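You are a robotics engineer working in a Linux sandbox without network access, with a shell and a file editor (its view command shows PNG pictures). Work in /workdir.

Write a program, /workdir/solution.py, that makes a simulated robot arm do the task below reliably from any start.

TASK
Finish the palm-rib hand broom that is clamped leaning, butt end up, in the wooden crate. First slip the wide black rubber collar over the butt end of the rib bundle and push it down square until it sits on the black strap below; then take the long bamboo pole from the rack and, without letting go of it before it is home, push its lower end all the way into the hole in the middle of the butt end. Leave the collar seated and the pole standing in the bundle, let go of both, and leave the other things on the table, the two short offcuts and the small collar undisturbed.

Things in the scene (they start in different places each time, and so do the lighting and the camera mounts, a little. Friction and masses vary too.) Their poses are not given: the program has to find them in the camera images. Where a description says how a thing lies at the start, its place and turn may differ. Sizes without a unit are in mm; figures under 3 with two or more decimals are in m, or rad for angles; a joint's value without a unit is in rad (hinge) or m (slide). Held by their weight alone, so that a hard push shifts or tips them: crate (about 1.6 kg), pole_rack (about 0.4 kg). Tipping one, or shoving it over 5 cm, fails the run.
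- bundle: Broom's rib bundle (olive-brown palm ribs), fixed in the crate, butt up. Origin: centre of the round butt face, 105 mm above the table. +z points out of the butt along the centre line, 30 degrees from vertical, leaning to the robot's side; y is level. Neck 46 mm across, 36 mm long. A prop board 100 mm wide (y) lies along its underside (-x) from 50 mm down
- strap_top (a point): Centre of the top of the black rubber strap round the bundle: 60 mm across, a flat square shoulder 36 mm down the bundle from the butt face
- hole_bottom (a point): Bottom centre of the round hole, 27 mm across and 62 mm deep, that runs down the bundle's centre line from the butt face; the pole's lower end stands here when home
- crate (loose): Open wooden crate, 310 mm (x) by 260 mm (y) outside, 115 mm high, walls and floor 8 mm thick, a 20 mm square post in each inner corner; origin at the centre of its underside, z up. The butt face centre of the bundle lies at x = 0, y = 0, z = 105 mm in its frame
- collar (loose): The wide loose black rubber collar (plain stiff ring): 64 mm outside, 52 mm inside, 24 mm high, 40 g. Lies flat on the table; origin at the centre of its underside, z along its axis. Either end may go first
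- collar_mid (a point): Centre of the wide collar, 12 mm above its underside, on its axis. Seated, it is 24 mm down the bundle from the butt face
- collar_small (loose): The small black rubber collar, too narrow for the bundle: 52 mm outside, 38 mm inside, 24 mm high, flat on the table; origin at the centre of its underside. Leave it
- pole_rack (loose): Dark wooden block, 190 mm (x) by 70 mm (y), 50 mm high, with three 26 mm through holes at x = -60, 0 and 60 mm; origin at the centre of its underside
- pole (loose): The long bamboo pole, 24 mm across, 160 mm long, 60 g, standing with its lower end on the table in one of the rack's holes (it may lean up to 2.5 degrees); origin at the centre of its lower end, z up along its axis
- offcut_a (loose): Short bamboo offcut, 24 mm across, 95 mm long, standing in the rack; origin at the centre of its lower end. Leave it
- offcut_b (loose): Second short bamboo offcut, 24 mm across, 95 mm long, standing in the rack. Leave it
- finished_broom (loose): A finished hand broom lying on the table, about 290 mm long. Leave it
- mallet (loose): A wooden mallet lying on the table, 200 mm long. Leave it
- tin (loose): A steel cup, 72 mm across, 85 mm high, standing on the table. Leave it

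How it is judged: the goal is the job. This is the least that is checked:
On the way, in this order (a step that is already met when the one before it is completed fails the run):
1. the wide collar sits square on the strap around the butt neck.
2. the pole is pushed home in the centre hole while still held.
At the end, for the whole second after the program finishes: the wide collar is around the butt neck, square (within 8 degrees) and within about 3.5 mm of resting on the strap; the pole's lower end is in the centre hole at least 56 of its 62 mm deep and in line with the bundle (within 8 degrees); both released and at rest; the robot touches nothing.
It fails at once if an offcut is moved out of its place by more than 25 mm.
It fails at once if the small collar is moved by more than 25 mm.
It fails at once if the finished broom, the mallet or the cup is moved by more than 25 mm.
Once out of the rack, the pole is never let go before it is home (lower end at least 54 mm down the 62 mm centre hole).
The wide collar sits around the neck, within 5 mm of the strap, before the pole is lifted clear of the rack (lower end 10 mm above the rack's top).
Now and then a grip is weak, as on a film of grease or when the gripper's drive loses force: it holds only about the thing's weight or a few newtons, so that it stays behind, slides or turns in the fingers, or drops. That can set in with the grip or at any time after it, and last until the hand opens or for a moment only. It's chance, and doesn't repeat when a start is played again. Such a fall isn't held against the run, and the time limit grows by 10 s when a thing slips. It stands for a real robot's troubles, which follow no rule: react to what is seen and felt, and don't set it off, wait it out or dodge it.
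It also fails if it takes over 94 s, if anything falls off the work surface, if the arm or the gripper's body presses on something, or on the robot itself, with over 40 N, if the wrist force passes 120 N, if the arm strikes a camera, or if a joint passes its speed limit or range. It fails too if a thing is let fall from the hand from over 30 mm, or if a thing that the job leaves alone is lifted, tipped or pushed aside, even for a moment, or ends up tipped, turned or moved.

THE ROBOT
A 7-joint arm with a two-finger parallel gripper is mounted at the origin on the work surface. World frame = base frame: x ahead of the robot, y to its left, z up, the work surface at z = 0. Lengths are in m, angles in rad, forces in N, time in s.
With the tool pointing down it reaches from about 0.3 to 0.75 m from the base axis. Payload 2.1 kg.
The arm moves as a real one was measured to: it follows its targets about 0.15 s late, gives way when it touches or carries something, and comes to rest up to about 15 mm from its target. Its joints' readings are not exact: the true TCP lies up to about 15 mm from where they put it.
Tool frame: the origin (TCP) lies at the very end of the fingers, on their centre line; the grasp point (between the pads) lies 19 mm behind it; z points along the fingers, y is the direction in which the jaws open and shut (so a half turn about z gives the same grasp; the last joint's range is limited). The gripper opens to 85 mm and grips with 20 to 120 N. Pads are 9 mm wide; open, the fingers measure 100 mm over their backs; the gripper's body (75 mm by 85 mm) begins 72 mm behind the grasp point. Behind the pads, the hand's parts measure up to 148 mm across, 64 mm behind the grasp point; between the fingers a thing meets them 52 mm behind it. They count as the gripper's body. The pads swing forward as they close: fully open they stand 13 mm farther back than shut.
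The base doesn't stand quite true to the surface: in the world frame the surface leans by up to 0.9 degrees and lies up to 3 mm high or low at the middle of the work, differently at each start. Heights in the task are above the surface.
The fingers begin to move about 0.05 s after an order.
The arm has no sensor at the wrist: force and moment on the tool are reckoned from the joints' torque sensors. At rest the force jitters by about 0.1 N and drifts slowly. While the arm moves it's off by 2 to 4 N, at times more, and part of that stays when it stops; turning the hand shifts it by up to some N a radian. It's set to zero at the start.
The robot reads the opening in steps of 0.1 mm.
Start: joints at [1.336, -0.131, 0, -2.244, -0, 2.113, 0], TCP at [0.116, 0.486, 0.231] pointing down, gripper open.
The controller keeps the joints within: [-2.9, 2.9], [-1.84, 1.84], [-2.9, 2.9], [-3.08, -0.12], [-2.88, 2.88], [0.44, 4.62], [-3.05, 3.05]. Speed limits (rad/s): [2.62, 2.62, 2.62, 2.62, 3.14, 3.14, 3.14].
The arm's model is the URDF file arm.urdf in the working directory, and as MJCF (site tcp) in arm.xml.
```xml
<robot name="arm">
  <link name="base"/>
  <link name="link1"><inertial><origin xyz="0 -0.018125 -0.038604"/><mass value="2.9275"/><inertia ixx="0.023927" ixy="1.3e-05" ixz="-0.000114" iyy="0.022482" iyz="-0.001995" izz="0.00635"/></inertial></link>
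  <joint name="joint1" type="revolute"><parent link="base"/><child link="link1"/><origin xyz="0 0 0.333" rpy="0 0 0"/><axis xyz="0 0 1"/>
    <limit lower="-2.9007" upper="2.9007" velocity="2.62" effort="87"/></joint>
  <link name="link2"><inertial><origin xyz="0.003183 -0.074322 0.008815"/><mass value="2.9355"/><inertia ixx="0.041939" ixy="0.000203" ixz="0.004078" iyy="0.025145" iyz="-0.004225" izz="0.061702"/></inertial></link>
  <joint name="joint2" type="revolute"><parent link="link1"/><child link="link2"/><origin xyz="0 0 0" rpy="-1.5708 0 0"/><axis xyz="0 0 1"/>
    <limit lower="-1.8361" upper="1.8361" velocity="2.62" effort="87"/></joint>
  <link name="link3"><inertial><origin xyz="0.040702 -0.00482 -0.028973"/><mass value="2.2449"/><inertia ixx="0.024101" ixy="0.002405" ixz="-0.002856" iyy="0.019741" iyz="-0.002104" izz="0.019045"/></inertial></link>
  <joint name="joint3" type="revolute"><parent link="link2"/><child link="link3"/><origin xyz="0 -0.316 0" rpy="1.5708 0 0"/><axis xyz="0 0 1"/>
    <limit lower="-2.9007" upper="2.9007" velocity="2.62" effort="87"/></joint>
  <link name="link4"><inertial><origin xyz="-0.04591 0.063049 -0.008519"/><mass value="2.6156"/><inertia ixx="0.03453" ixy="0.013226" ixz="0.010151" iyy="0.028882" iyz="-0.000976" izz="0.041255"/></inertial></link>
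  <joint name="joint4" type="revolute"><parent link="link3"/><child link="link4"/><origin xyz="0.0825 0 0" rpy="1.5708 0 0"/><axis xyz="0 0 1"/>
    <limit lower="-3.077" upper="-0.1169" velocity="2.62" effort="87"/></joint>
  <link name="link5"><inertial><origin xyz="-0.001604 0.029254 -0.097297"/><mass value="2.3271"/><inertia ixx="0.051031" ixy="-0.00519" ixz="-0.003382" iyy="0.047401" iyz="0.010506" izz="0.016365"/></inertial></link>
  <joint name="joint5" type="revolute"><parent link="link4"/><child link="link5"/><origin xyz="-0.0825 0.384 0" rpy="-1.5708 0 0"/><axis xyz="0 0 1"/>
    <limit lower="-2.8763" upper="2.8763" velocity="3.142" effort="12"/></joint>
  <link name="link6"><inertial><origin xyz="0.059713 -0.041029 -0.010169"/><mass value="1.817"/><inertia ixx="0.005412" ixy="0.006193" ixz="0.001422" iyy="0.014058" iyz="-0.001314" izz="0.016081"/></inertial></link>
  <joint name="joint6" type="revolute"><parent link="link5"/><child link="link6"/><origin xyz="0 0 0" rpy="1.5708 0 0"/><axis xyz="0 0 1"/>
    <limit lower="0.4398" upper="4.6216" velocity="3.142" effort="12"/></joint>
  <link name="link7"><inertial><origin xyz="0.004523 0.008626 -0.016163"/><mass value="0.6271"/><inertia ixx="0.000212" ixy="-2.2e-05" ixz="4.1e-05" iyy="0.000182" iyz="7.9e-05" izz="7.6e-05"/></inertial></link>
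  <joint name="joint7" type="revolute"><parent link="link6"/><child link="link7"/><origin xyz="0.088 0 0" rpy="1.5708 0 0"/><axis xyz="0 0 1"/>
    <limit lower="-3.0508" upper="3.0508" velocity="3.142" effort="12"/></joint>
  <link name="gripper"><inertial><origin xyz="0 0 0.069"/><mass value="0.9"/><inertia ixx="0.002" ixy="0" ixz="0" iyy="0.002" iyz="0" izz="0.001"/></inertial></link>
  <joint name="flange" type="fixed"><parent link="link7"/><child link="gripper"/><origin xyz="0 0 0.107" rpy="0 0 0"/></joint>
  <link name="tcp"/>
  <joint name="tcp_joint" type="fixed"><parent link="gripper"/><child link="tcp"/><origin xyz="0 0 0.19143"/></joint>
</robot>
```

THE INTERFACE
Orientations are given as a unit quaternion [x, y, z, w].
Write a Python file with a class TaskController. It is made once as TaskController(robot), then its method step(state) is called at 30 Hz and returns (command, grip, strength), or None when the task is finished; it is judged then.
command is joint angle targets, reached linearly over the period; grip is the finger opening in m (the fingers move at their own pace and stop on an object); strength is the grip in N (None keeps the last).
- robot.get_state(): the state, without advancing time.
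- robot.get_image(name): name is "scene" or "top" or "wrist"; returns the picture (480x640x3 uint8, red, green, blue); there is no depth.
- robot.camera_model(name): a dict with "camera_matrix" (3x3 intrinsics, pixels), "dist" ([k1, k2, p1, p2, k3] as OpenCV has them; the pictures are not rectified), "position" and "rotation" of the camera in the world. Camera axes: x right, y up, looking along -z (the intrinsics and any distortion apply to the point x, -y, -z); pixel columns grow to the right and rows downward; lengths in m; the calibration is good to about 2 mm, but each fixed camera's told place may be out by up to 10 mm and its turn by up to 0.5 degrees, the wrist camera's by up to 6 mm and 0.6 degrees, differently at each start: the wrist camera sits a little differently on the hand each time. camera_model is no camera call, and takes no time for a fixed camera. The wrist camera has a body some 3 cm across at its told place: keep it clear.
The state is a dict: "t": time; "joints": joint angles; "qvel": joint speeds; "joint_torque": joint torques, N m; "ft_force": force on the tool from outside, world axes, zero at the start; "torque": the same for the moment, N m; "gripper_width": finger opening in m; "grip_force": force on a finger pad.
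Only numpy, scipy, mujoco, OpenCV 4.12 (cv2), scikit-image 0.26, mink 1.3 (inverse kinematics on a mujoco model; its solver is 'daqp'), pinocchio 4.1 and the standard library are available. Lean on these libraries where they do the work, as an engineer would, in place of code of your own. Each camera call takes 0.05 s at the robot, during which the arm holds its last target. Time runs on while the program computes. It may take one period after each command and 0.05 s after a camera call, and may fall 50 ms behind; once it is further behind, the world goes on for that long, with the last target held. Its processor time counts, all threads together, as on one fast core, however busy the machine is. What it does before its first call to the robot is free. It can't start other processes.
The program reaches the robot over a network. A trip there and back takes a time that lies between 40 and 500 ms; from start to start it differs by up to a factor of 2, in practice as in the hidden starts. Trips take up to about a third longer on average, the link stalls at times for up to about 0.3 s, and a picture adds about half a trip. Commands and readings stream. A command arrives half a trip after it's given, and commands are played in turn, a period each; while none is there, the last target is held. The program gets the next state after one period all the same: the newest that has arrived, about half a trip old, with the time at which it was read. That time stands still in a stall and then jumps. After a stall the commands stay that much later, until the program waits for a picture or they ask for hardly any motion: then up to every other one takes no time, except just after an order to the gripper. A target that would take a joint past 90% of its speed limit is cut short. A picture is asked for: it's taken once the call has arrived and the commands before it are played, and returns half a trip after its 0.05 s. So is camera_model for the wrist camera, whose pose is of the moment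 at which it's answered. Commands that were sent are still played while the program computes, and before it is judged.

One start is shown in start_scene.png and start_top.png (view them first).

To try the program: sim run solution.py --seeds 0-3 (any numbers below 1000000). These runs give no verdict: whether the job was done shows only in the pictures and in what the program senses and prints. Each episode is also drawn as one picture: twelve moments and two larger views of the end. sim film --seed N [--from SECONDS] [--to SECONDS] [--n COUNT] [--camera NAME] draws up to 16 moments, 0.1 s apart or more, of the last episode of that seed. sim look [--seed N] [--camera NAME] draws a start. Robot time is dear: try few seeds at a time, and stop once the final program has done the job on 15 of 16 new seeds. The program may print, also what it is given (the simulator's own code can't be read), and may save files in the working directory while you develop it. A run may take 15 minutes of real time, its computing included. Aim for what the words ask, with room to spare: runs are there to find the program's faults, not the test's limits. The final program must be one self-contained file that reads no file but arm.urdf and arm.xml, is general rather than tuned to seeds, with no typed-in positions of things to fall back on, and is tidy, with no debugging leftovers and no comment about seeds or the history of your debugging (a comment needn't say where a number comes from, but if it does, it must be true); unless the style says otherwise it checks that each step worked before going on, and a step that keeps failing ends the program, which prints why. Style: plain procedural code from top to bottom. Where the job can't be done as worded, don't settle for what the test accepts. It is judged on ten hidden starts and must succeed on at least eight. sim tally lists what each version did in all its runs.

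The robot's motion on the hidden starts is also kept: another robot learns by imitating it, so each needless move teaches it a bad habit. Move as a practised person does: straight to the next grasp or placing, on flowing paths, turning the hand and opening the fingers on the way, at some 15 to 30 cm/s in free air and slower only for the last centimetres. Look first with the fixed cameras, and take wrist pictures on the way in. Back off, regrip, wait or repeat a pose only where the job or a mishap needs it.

View /workdir/start_scene.png

View /workdir/start_top.png

```bash
cd /workdir; ls -la; cat arm.xml; sim --help; sim run --help; sim look --help; sim film --help; nproc
```

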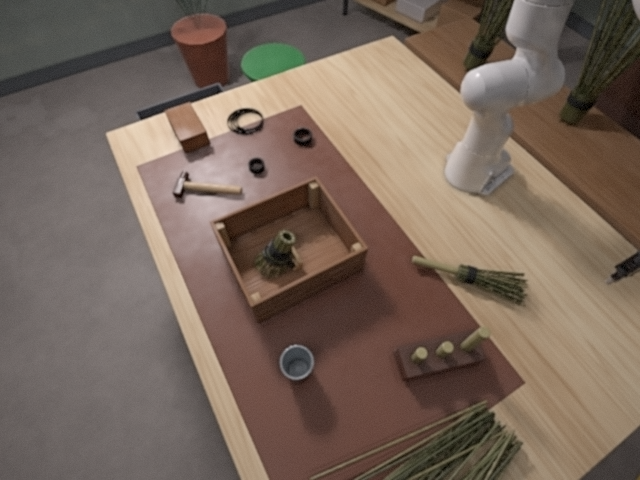

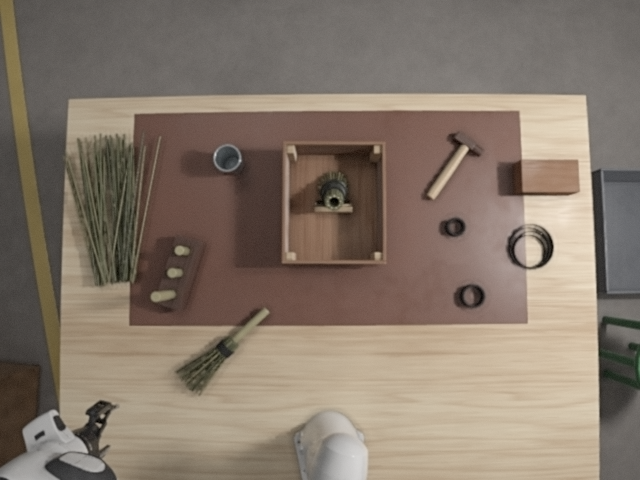

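```text
total 788
drwxr-xr-x  3 agent agent   4096 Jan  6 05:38 .
drwxr-xr-x 23 root  root    4096 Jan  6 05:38 ..
-rw-r--r--  1 agent agent   3549 Jan  1  1970 arm.urdf
-rw-r--r--  1 agent agent   2521 Jan  1  1970 arm.xml
drwxr-xr-x  2 agent agent   4096 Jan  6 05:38 pics
-rw-r--r--  1 agent agent 418164 Jan  1  1970 start_scene.png
-rw-r--r--  1 agent agent 361801 Jan  1  1970 start_top.png
<mujoco model="arm">
  <compiler angle="radian" eulerseq="XYZ"/>
  <worldbody>
    <body name="link1" pos="0 0 0.333" euler="0 0 0">
      <joint name="joint1" axis="0 0 1" range="-2.9007 2.9007" armature="0.178"/>
      <inertial pos="0 -0.018125 -0.038604" mass="2.9275" fullinertia="0.023927 0.022482 0.00635 1.3e-05 -0.000114 -0.001995"/>
      <body name="link2" pos="0 0 0" euler="-1.5708 0 0">
        <joint name="joint2" axis="0 0 1" range="-1.8361 1.8361" armature="0.224"/>
        <inertial pos="0.003183 -0.074322 0.008815" mass="2.9355" fullinertia="0.041939 0.025145 0.061702 0.000203 0.004078 -0.004225"/>
        <body name="link3" pos="0 -0.316 0" euler="1.5708 0 0">
          <joint name="joint3" axis="0 0 1" range="-2.9007 2.9007" armature="0.163"/>
          <inertial pos="0.040702 -0.00482 -0.028973" mass="2.2449" fullinertia="0.024101 0.019741 0.019045 0.002405 -0.002856 -0.002104"/>
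          <body name="link4" pos="0.0825 0 0" euler="1.5708 0 0">
            <joint name="joint4" axis="0 0 1" range="-3.077 -0.1169" armature="0.0147"/>
            <inertial pos="-0.04591 0.063049 -0.008519" mass="2.6156" fullinertia="0.03453 0.028882 0.041255 0.013226 0.010151 -0.000976"/>
            <body name="link5" pos="-0.0825 0.384 0" euler="-1.5708 0 0">
              <joint name="joint5" axis="0 0 1" range="-2.8763 2.8763" armature="0.0793"/>
              <inertial pos="-0.001604 0.029254 -0.097297" mass="2.3271" fullinertia="0.051031 0.047401 0.016365 -0.00519 -0.003382 0.010506"/>
              <body name="link6" pos="0 0 0" euler="1.5708 0 0">
                <joint name="joint6" axis="0 0 1" range="0.4398 4.6216" armature="0.0414"/>
                <inertial pos="0.059713 -0.041029 -0.010169" mass="1.817" fullinertia="0.005412 0.014058 0.016081 0.006193 0.001422 -0.001314"/>
                <body name="link7" pos="0.088 0 0" euler="1.5708 0 0">
                  <joint name="joint7" axis="0 0 1" range="-3.0508 3.0508" armature="0.0268"/>
                  <inertial pos="0.004523 0.008626 -0.016163" mass="0.6271" fullinertia="0.000212 0.000182 7.6e-05 -2.2e-05 4.1e-05 7.9e-05"/>
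                  <body name="gripper" pos="0 0 0.107" euler="0 0 0">
                    <inertial pos="0 0 0.069" mass="0.9" diaginertia="0.002 0.002 0.001"/>
                    <site name="tcp" pos="0 0 0.19143"/>
                  </body>
                </body>
              </body>
            </body>
          </body>
        </body>
      </body>
    </body>
  </worldbody>
</mujoco>usage: sim [-h] {run,look,film,tally} ...

positional arguments:
  {run,look,film,tally}

options:
  -h, --help            show this help message and exit
usage: sim run [-h] [--seeds SEEDS] [--film] program

positional arguments:
  program

options:
  -h, --help     show this help message and exit
  --seeds SEEDS
  --film
usage: sim look [-h] [--seed SEED] [--camera CAMERA]

options:
  -h, --help       show this help message and exit
  --seed SEED
  --camera CAMERA
usage: sim film [-h] [--seed SEED] [--from START] [--to STOP] [--n N]
                [--camera CAMERA]

options:
  -h, --help       show this help message and exit
  --seed SEED
  --from START
  --to STOP
  --n N
  --camera CAMERA
4
```

```bash
cd /workdir; for s in 1 2 3 4 5 6; do sim look --seed $s --camera top; done; sim look --seed 1 --camera wrist; ls pics; sim tally
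```

```text
picture: /workdir/pics/look_1.png
picture: /workdir/pics/look_2.png
picture: /workdir/pics/look_3.png
picture: /workdir/pics/look_4.png
picture: /workdir/pics/look_5.png
picture: /workdir/pics/look_6.png
picture: /workdir/pics/look_7.png
look_1.png
look_2.png
look_3.png
look_4.png
look_5.png
look_6.png
look_7.png
no runs yet
```

```bash
cd /workdir; python3 -c "
import cv2,numpy as np
I=[cv2.imread(f'pics/look_{i}.png') for i in range(1,8)]
print([i.shape for i in I])
cv2.imwrite('m.png',np.vstack([np.hstack(I[:3]),np.hstack(I[3:6])]))"
```

View /workdir/m.png

View /workdir/pics/look_7.png

```text
[(480, 640, 3), (480, 640, 3), (480, 640, 3), (480, 640, 3), (480, 640, 3), (480, 640, 3), (480, 640, 3)]
```

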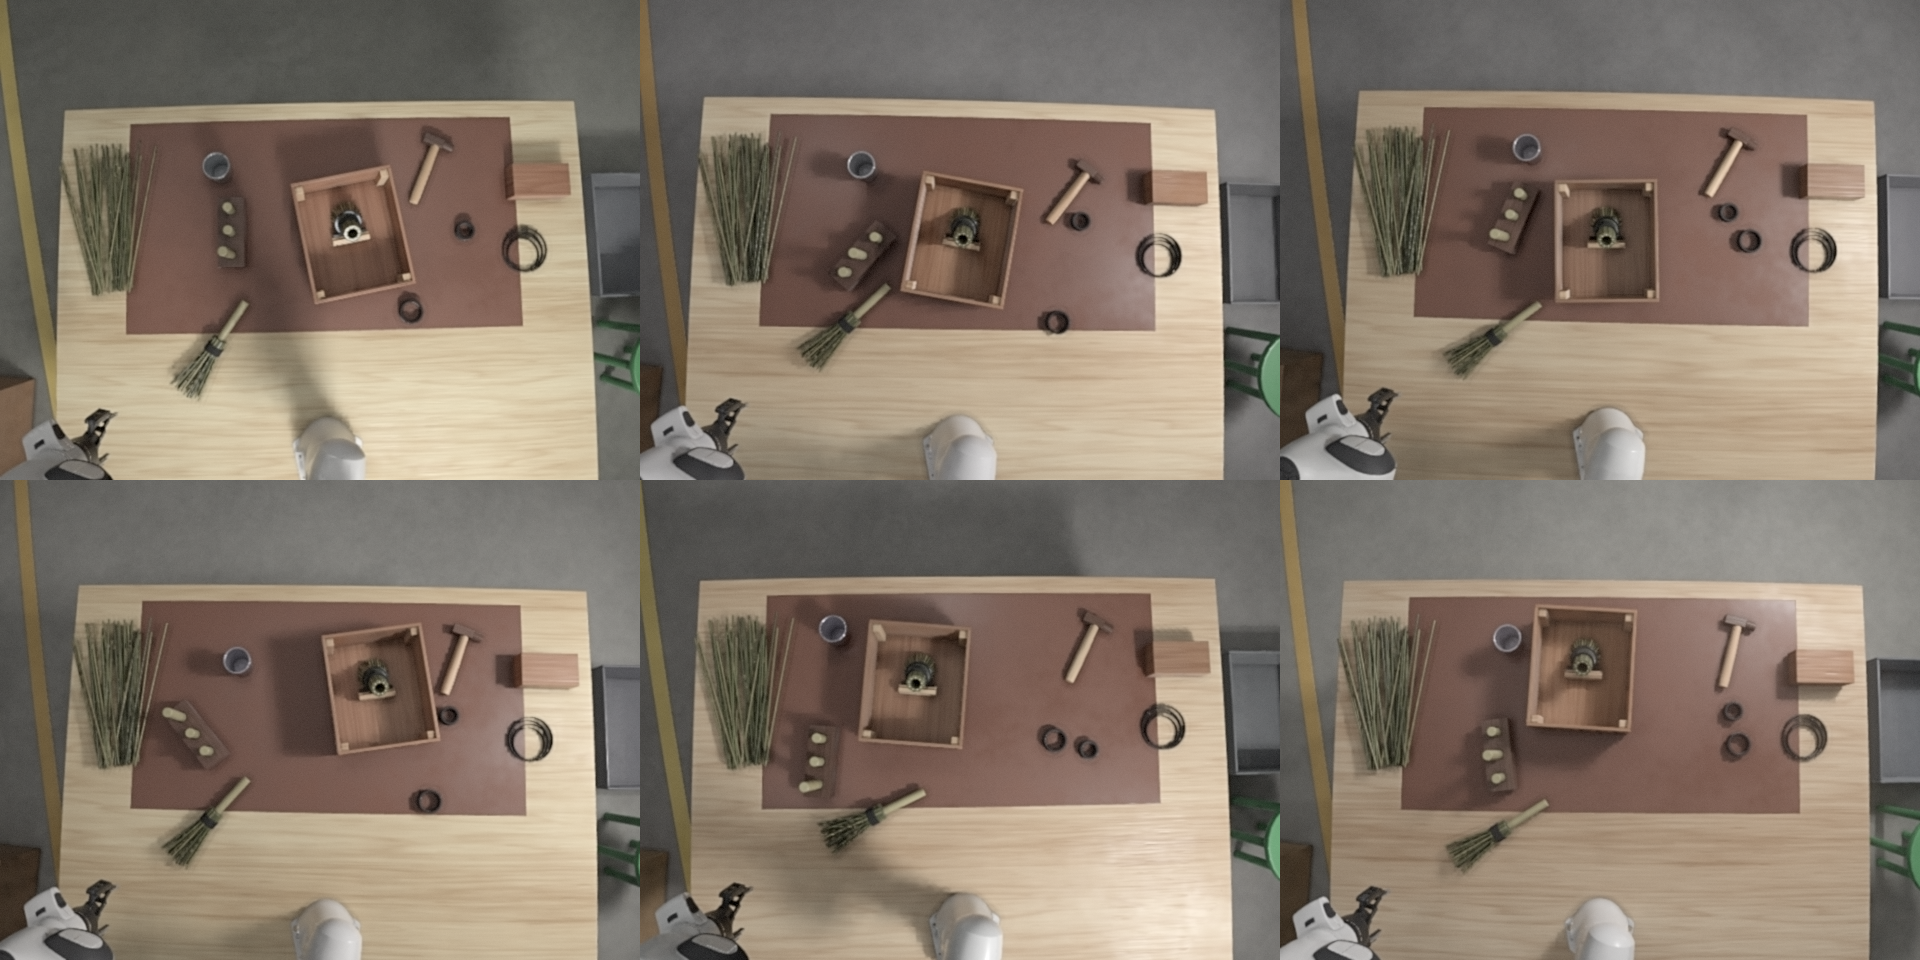

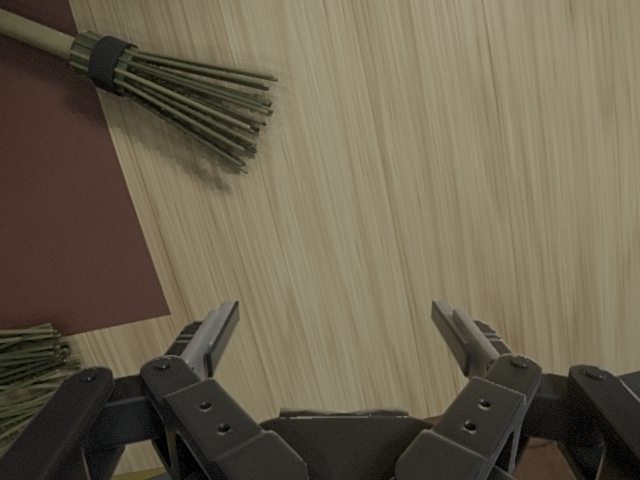

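```bash
cd /workdir; mkdir -p data; cat > grab.py <<'E'
import numpy as np, pickle, glob, os, time
class TaskController:
    def __init__(s, robot): s.r=robot
    def step(s, st):
        d={'st':st}
        for n in ['top','scene','wrist']:
            d[n]=s.r.get_image(n); d[n+'_m']=s.r.camera_model(n)
            print(n, s.r.get_state()['t'])
        k='%d'%(abs(d['top_m']['position'][0])*1e7)
        print('key',k)
        pickle.dump(d,open(f'data/start_{k}.pkl','wb'))
        return None
E
sim run grab.py --seeds 0-11; ls data; python3 -c "
import pickle,glob,numpy as np
np.set_printoptions(precision=4,suppress=True)
for f in sorted(glob.glob('data/*.pkl'))[:2]:
    d=pickle.load(open(f,'rb'))
    for k in d:
        if k.endswith('_m') or k=='st': print(k,d[k])
"
```

```text
seed 0: ran (2.25 s)
  peaks (forces smoothed over 0.04 s; joint_speed as a share of its limit): {'wrist_N': 0.05, 'joint_speed': 0.0}
  printed:
    top 0.1917
    scene 0.475
    wrist 0.8667
    key 4528656
seed 1: ran (2.08 s)
  peaks (forces smoothed over 0.04 s; joint_speed as a share of its limit): {'wrist_N': 0.03, 'joint_speed': 0.0}
  printed:
    top 0.15
    scene 0.3917
    wrist 0.7333
    key 4455654
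seed 2: ran (2.0 s)
  peaks (forces smoothed over 0.04 s; joint_speed as a share of its limit): {'wrist_N': 0.03, 'joint_speed': 0.0}
  printed:
    top 0.225
    scene 0.375
    wrist 0.6583
    key 4417211
seed 3: ran (2.28 s)
  peaks (forces smoothed over 0.04 s; joint_speed as a share of its limit): {'wrist_N': 0.05, 'joint_speed': 0.0}
  printed:
    top 0.2
    scene 0.4917
    wrist 0.9
    key 4389446
seed 4: ran (1.88 s)
  peaks (forces smoothed over 0.04 s; joint_speed as a share of its limit): {'wrist_N': 0.04, 'joint_speed': 0.0}
  printed:
    top 0.1417
    scene 0.2917
    wrist 0.55
    key 4429747
seed 5: ran (2.14 s)
  peaks (forces smoothed over 0.04 s; joint_speed as a share of its limit): {'wrist_N': 0.04, 'joint_speed': 0.0}
  printed:
    top 0.1167
    scene 0.5083
    wrist 0.7917
    key 4424655
seed 6: ran (1.98 s)
  peaks (forces smoothed over 0.04 s; joint_speed as a share of its limit): {'wrist_N': 0.03, 'joint_speed': 0.0}
  printed:
    top 0.15
    scene 0.3667
    wrist 0.6417
    key 4808005
seed 7: ran (1.88 s)
  peaks (forces smoothed over 0.04 s; joint_speed as a share of its limit): {'wrist_N': 0.03, 'joint_speed': 0.0}
  printed:
    top 0.125
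    scene 0.3083
    wrist 0.5417
    key 4172406
seed 8: ran (2.02 s)
  peaks (forces smoothed over 0.04 s; joint_speed as a share of its limit): {'wrist_N': 0.02, 'joint_speed': 0.0}
  printed:
    top 0.1667
    scene 0.3667
    wrist 0.675
    key 4705295
seed 9: ran (1.97 s)
  peaks (forces smoothed over 0.04 s; joint_speed as a share of its limit): {'wrist_N': 0.05, 'joint_speed': 0.0}
  printed:
    top 0.1417
    scene 0.3167
    wrist 0.6083
    key 4576896
seed 10: ran (2.13 s)
  peaks (forces smoothed over 0.04 s; joint_speed as a share of its limit): {'wrist_N': 0.03, 'joint_speed': 0.0}
  printed:
    top 0.175
    scene 0.4
    wrist 0.775
    key 4820994
seed 11: ran (2.1 s)
  peaks (forces smoothed over 0.04 s; joint_speed as a share of its limit): {'wrist_N': 0.04, 'joint_speed': 0.0}
  printed:
    top 0.175
    scene 0.3917
    wrist 0.7417
    key 4296363
12 run
start_4172406.pkl
start_4296363.pkl
start_4389446.pkl
start_4417211.pkl
start_4424655.pkl
start_4429747.pkl
start_4455654.pkl
start_4528656.pkl
start_4576896.pkl
start_4705295.pkl
start_4808005.pkl
start_4820994.pkl
st {'t': 0.0, 'joints': array([ 1.336 , -0.1312,  0.    , -2.2441,  0.    ,  2.1126, -0.    ]), 'qvel': array([ 0.0001,  0.0003,  0.002 , -0.0016,  0.0009,  0.001 , -0.0009]), 'joint_torque': array([  0.1576, -26.7542,  -0.0658,  23.111 ,   0.6676,   2.3112,
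         0.0397]), 'ft_force': array([0., 0., 0.]), 'torque': array([-0.0081,  0.0054,  0.0148]), 'grip_force': 0.0, 'gripper_width': 0.085344}
top_m {'camera_matrix': array([[451.7686,   0.    , 318.7981],
       [  0.    , 451.7686, 240.5541],
       [  0.    ,   0.    ,   1.    ]]), 'dist': array([-0.0629,  0.    ,  0.    ,  0.    ,  0.    ]), 'position': array([ 0.4172, -0.0056,  1.2302]), 'rotation': array([ 0.0461, -0.0267, -0.6953,  0.7168])}
scene_m {'camera_matrix': array([[379.9253,   0.    , 319.9695],
       [  0.    , 379.9253, 236.7321],
       [  0.    ,   0.    ,   1.    ]]), 'dist': array([-0.0257,  0.    ,  0.    ,  0.    ,  0.    ]), 'position': array([0.7728, 0.4099, 0.9032]), 'rotation': array([0.0663, 0.2475, 0.9294, 0.2655])}
wrist_m {'camera_matrix': array([[384.2559,   0.    , 326.1156],
       [  0.    , 384.2559, 238.0079],
       [  0.    ,   0.    ,   1.    ]]), 'dist': array([-0.048,  0.   ,  0.   ,  0.   ,  0.   ]), 'position': array([0.1072, 0.4151, 0.4036]), 'rotation': array([-0.0146, -0.1263,  0.9851,  0.116 ])}
st {'t': 0.0, 'joints': array([ 1.336 , -0.1312, -0.    , -2.2441,  0.    ,  2.1126, -0.    ]), 'qvel': array([-0.0022, -0.0021, -0.0002, -0.0006, -0.0001, -0.0012, -0.0018]), 'joint_torque': array([  0.2138, -26.2555,  -0.0295,  23.2274,   0.6399,   2.3453,
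         0.0153]), 'ft_force': array([0., 0., 0.]), 'torque': array([ 0.0018, -0.0138, -0.0094]), 'grip_force': 0.0, 'gripper_width': 0.085344}
top_m {'camera_matrix': array([[451.7686,   0.    , 318.7981],
       [  0.    , 451.7686, 240.5541],
       [  0.    ,   0.    ,   1.    ]]), 'dist': array([-0.0629,  0.    ,  0.    ,  0.    ,  0.    ]), 'position': array([0.4296, 0.0176, 1.2536]), 'rotation': array([-0.0338,  0.0277,  0.7084, -0.7045])}
scene_m {'camera_matrix': array([[379.9253,   0.    , 319.9695],
       [  0.    , 379.9253, 236.7321],
       [  0.    ,   0.    ,   1.    ]]), 'dist': array([-0.0257,  0.    ,  0.    ,  0.    ,  0.    ]), 'position': array([0.7746, 0.4568, 0.9154]), 'rotation': array([0.0702, 0.2598, 0.9278, 0.2583])}
wrist_m {'camera_matrix': array([[384.2559,   0.    , 326.1156],
       [  0.    , 384.2559, 238.0079],
       [  0.    ,   0.    ,   1.    ]]), 'dist': array([-0.048,  0.   ,  0.   ,  0.   ,  0.   ]), 'position': array([0.1072, 0.4151, 0.4036]), 'rotation': array([-0.0146, -0.1263,  0.9851,  0.116 ])}
```

```bash
cd /workdir; i=0; for k in 4528656 4455654 4417211 4389446 4429747 4424655 4808005 4172406 4705295 4576896 4820994 4296363; do mv data/start_$k.pkl data/s$i.pkl; i=$((i+1)); done; ls pics; python3 -c "
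import pickle,glob,numpy as np,mujoco,cv2
from scipy.spatial.transform import Rotation as R
np.set_printoptions(precision=5,suppress=True)
m=mujoco.MjModel.from_xml_path('arm.xml');D=mujoco.MjData(m)
S=[];T=[]
for i in range(12):
    d=pickle.load(open(f'data/s{i}.pkl','rb'))
    D.qpos[:]=d['st']['joints'];mujoco.mj_kinematics(m,D)
    p=D.site_xpos[0];Rt=D.site_xmat[0].reshape(3,3)
    w=d['wrist_m']
    if i<3:print(p,Rt,Rt.T@(w['position']-p),Rt.T@R.from_quat(w['rotation']).as_matrix(),sep='\n')
    S.append(d['scene'][...,::-1]);T.append(d['top'][...,::-1])
cv2.imwrite('m.png',np.vstack([np.hstack(S[i:i+3]) for i in (1,4,7)]))
cv2.imwrite('m2.png',np.vstack([np.hstack([cv2.resize(t[90:350,110:560],None,fx=2,fy=2,interpolation=cv2.INTER_CUBIC) for t in T[i:i+2]]) for i in (6,8,10)]))
"
```

View /workdir/m.png

View /workdir/m2.png

```text
look_1.png
look_2.png
look_3.png
look_4.png
look_5.png
look_6.png
look_7.png
[0.11628 0.48614 0.23117]
[[ 0.23265  0.97256 -0.00009]
 [ 0.97256 -0.23265 -0.00034]
 [-0.00035 -0.00001 -1.     ]]
[-0.07124  0.00767 -0.17238]
[[-0.00047 -0.96757 -0.25261]
 [-1.       0.00031  0.00067]
 [-0.00057  0.25261 -0.96757]]
[0.11628 0.48614 0.23117]
[[ 0.23264  0.97256 -0.00009]
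 [ 0.97256 -0.23264 -0.00034]
 [-0.00035 -0.00001 -1.     ]]
[-0.07124  0.00766 -0.17238]
[[-0.00047 -0.96757 -0.25261]
 [-1.       0.00031  0.00067]
 [-0.00057  0.25261 -0.96757]]
[0.11628 0.48614 0.23117]
[[ 0.23264  0.97256 -0.00008]
 [ 0.97256 -0.23264 -0.00033]
 [-0.00034 -0.00001 -1.     ]]
[-0.07124  0.00766 -0.17238]
[[-0.00046 -0.96757 -0.25261]
 [-1.       0.00031  0.00067]
 [-0.00057  0.25261 -0.96757]]
```

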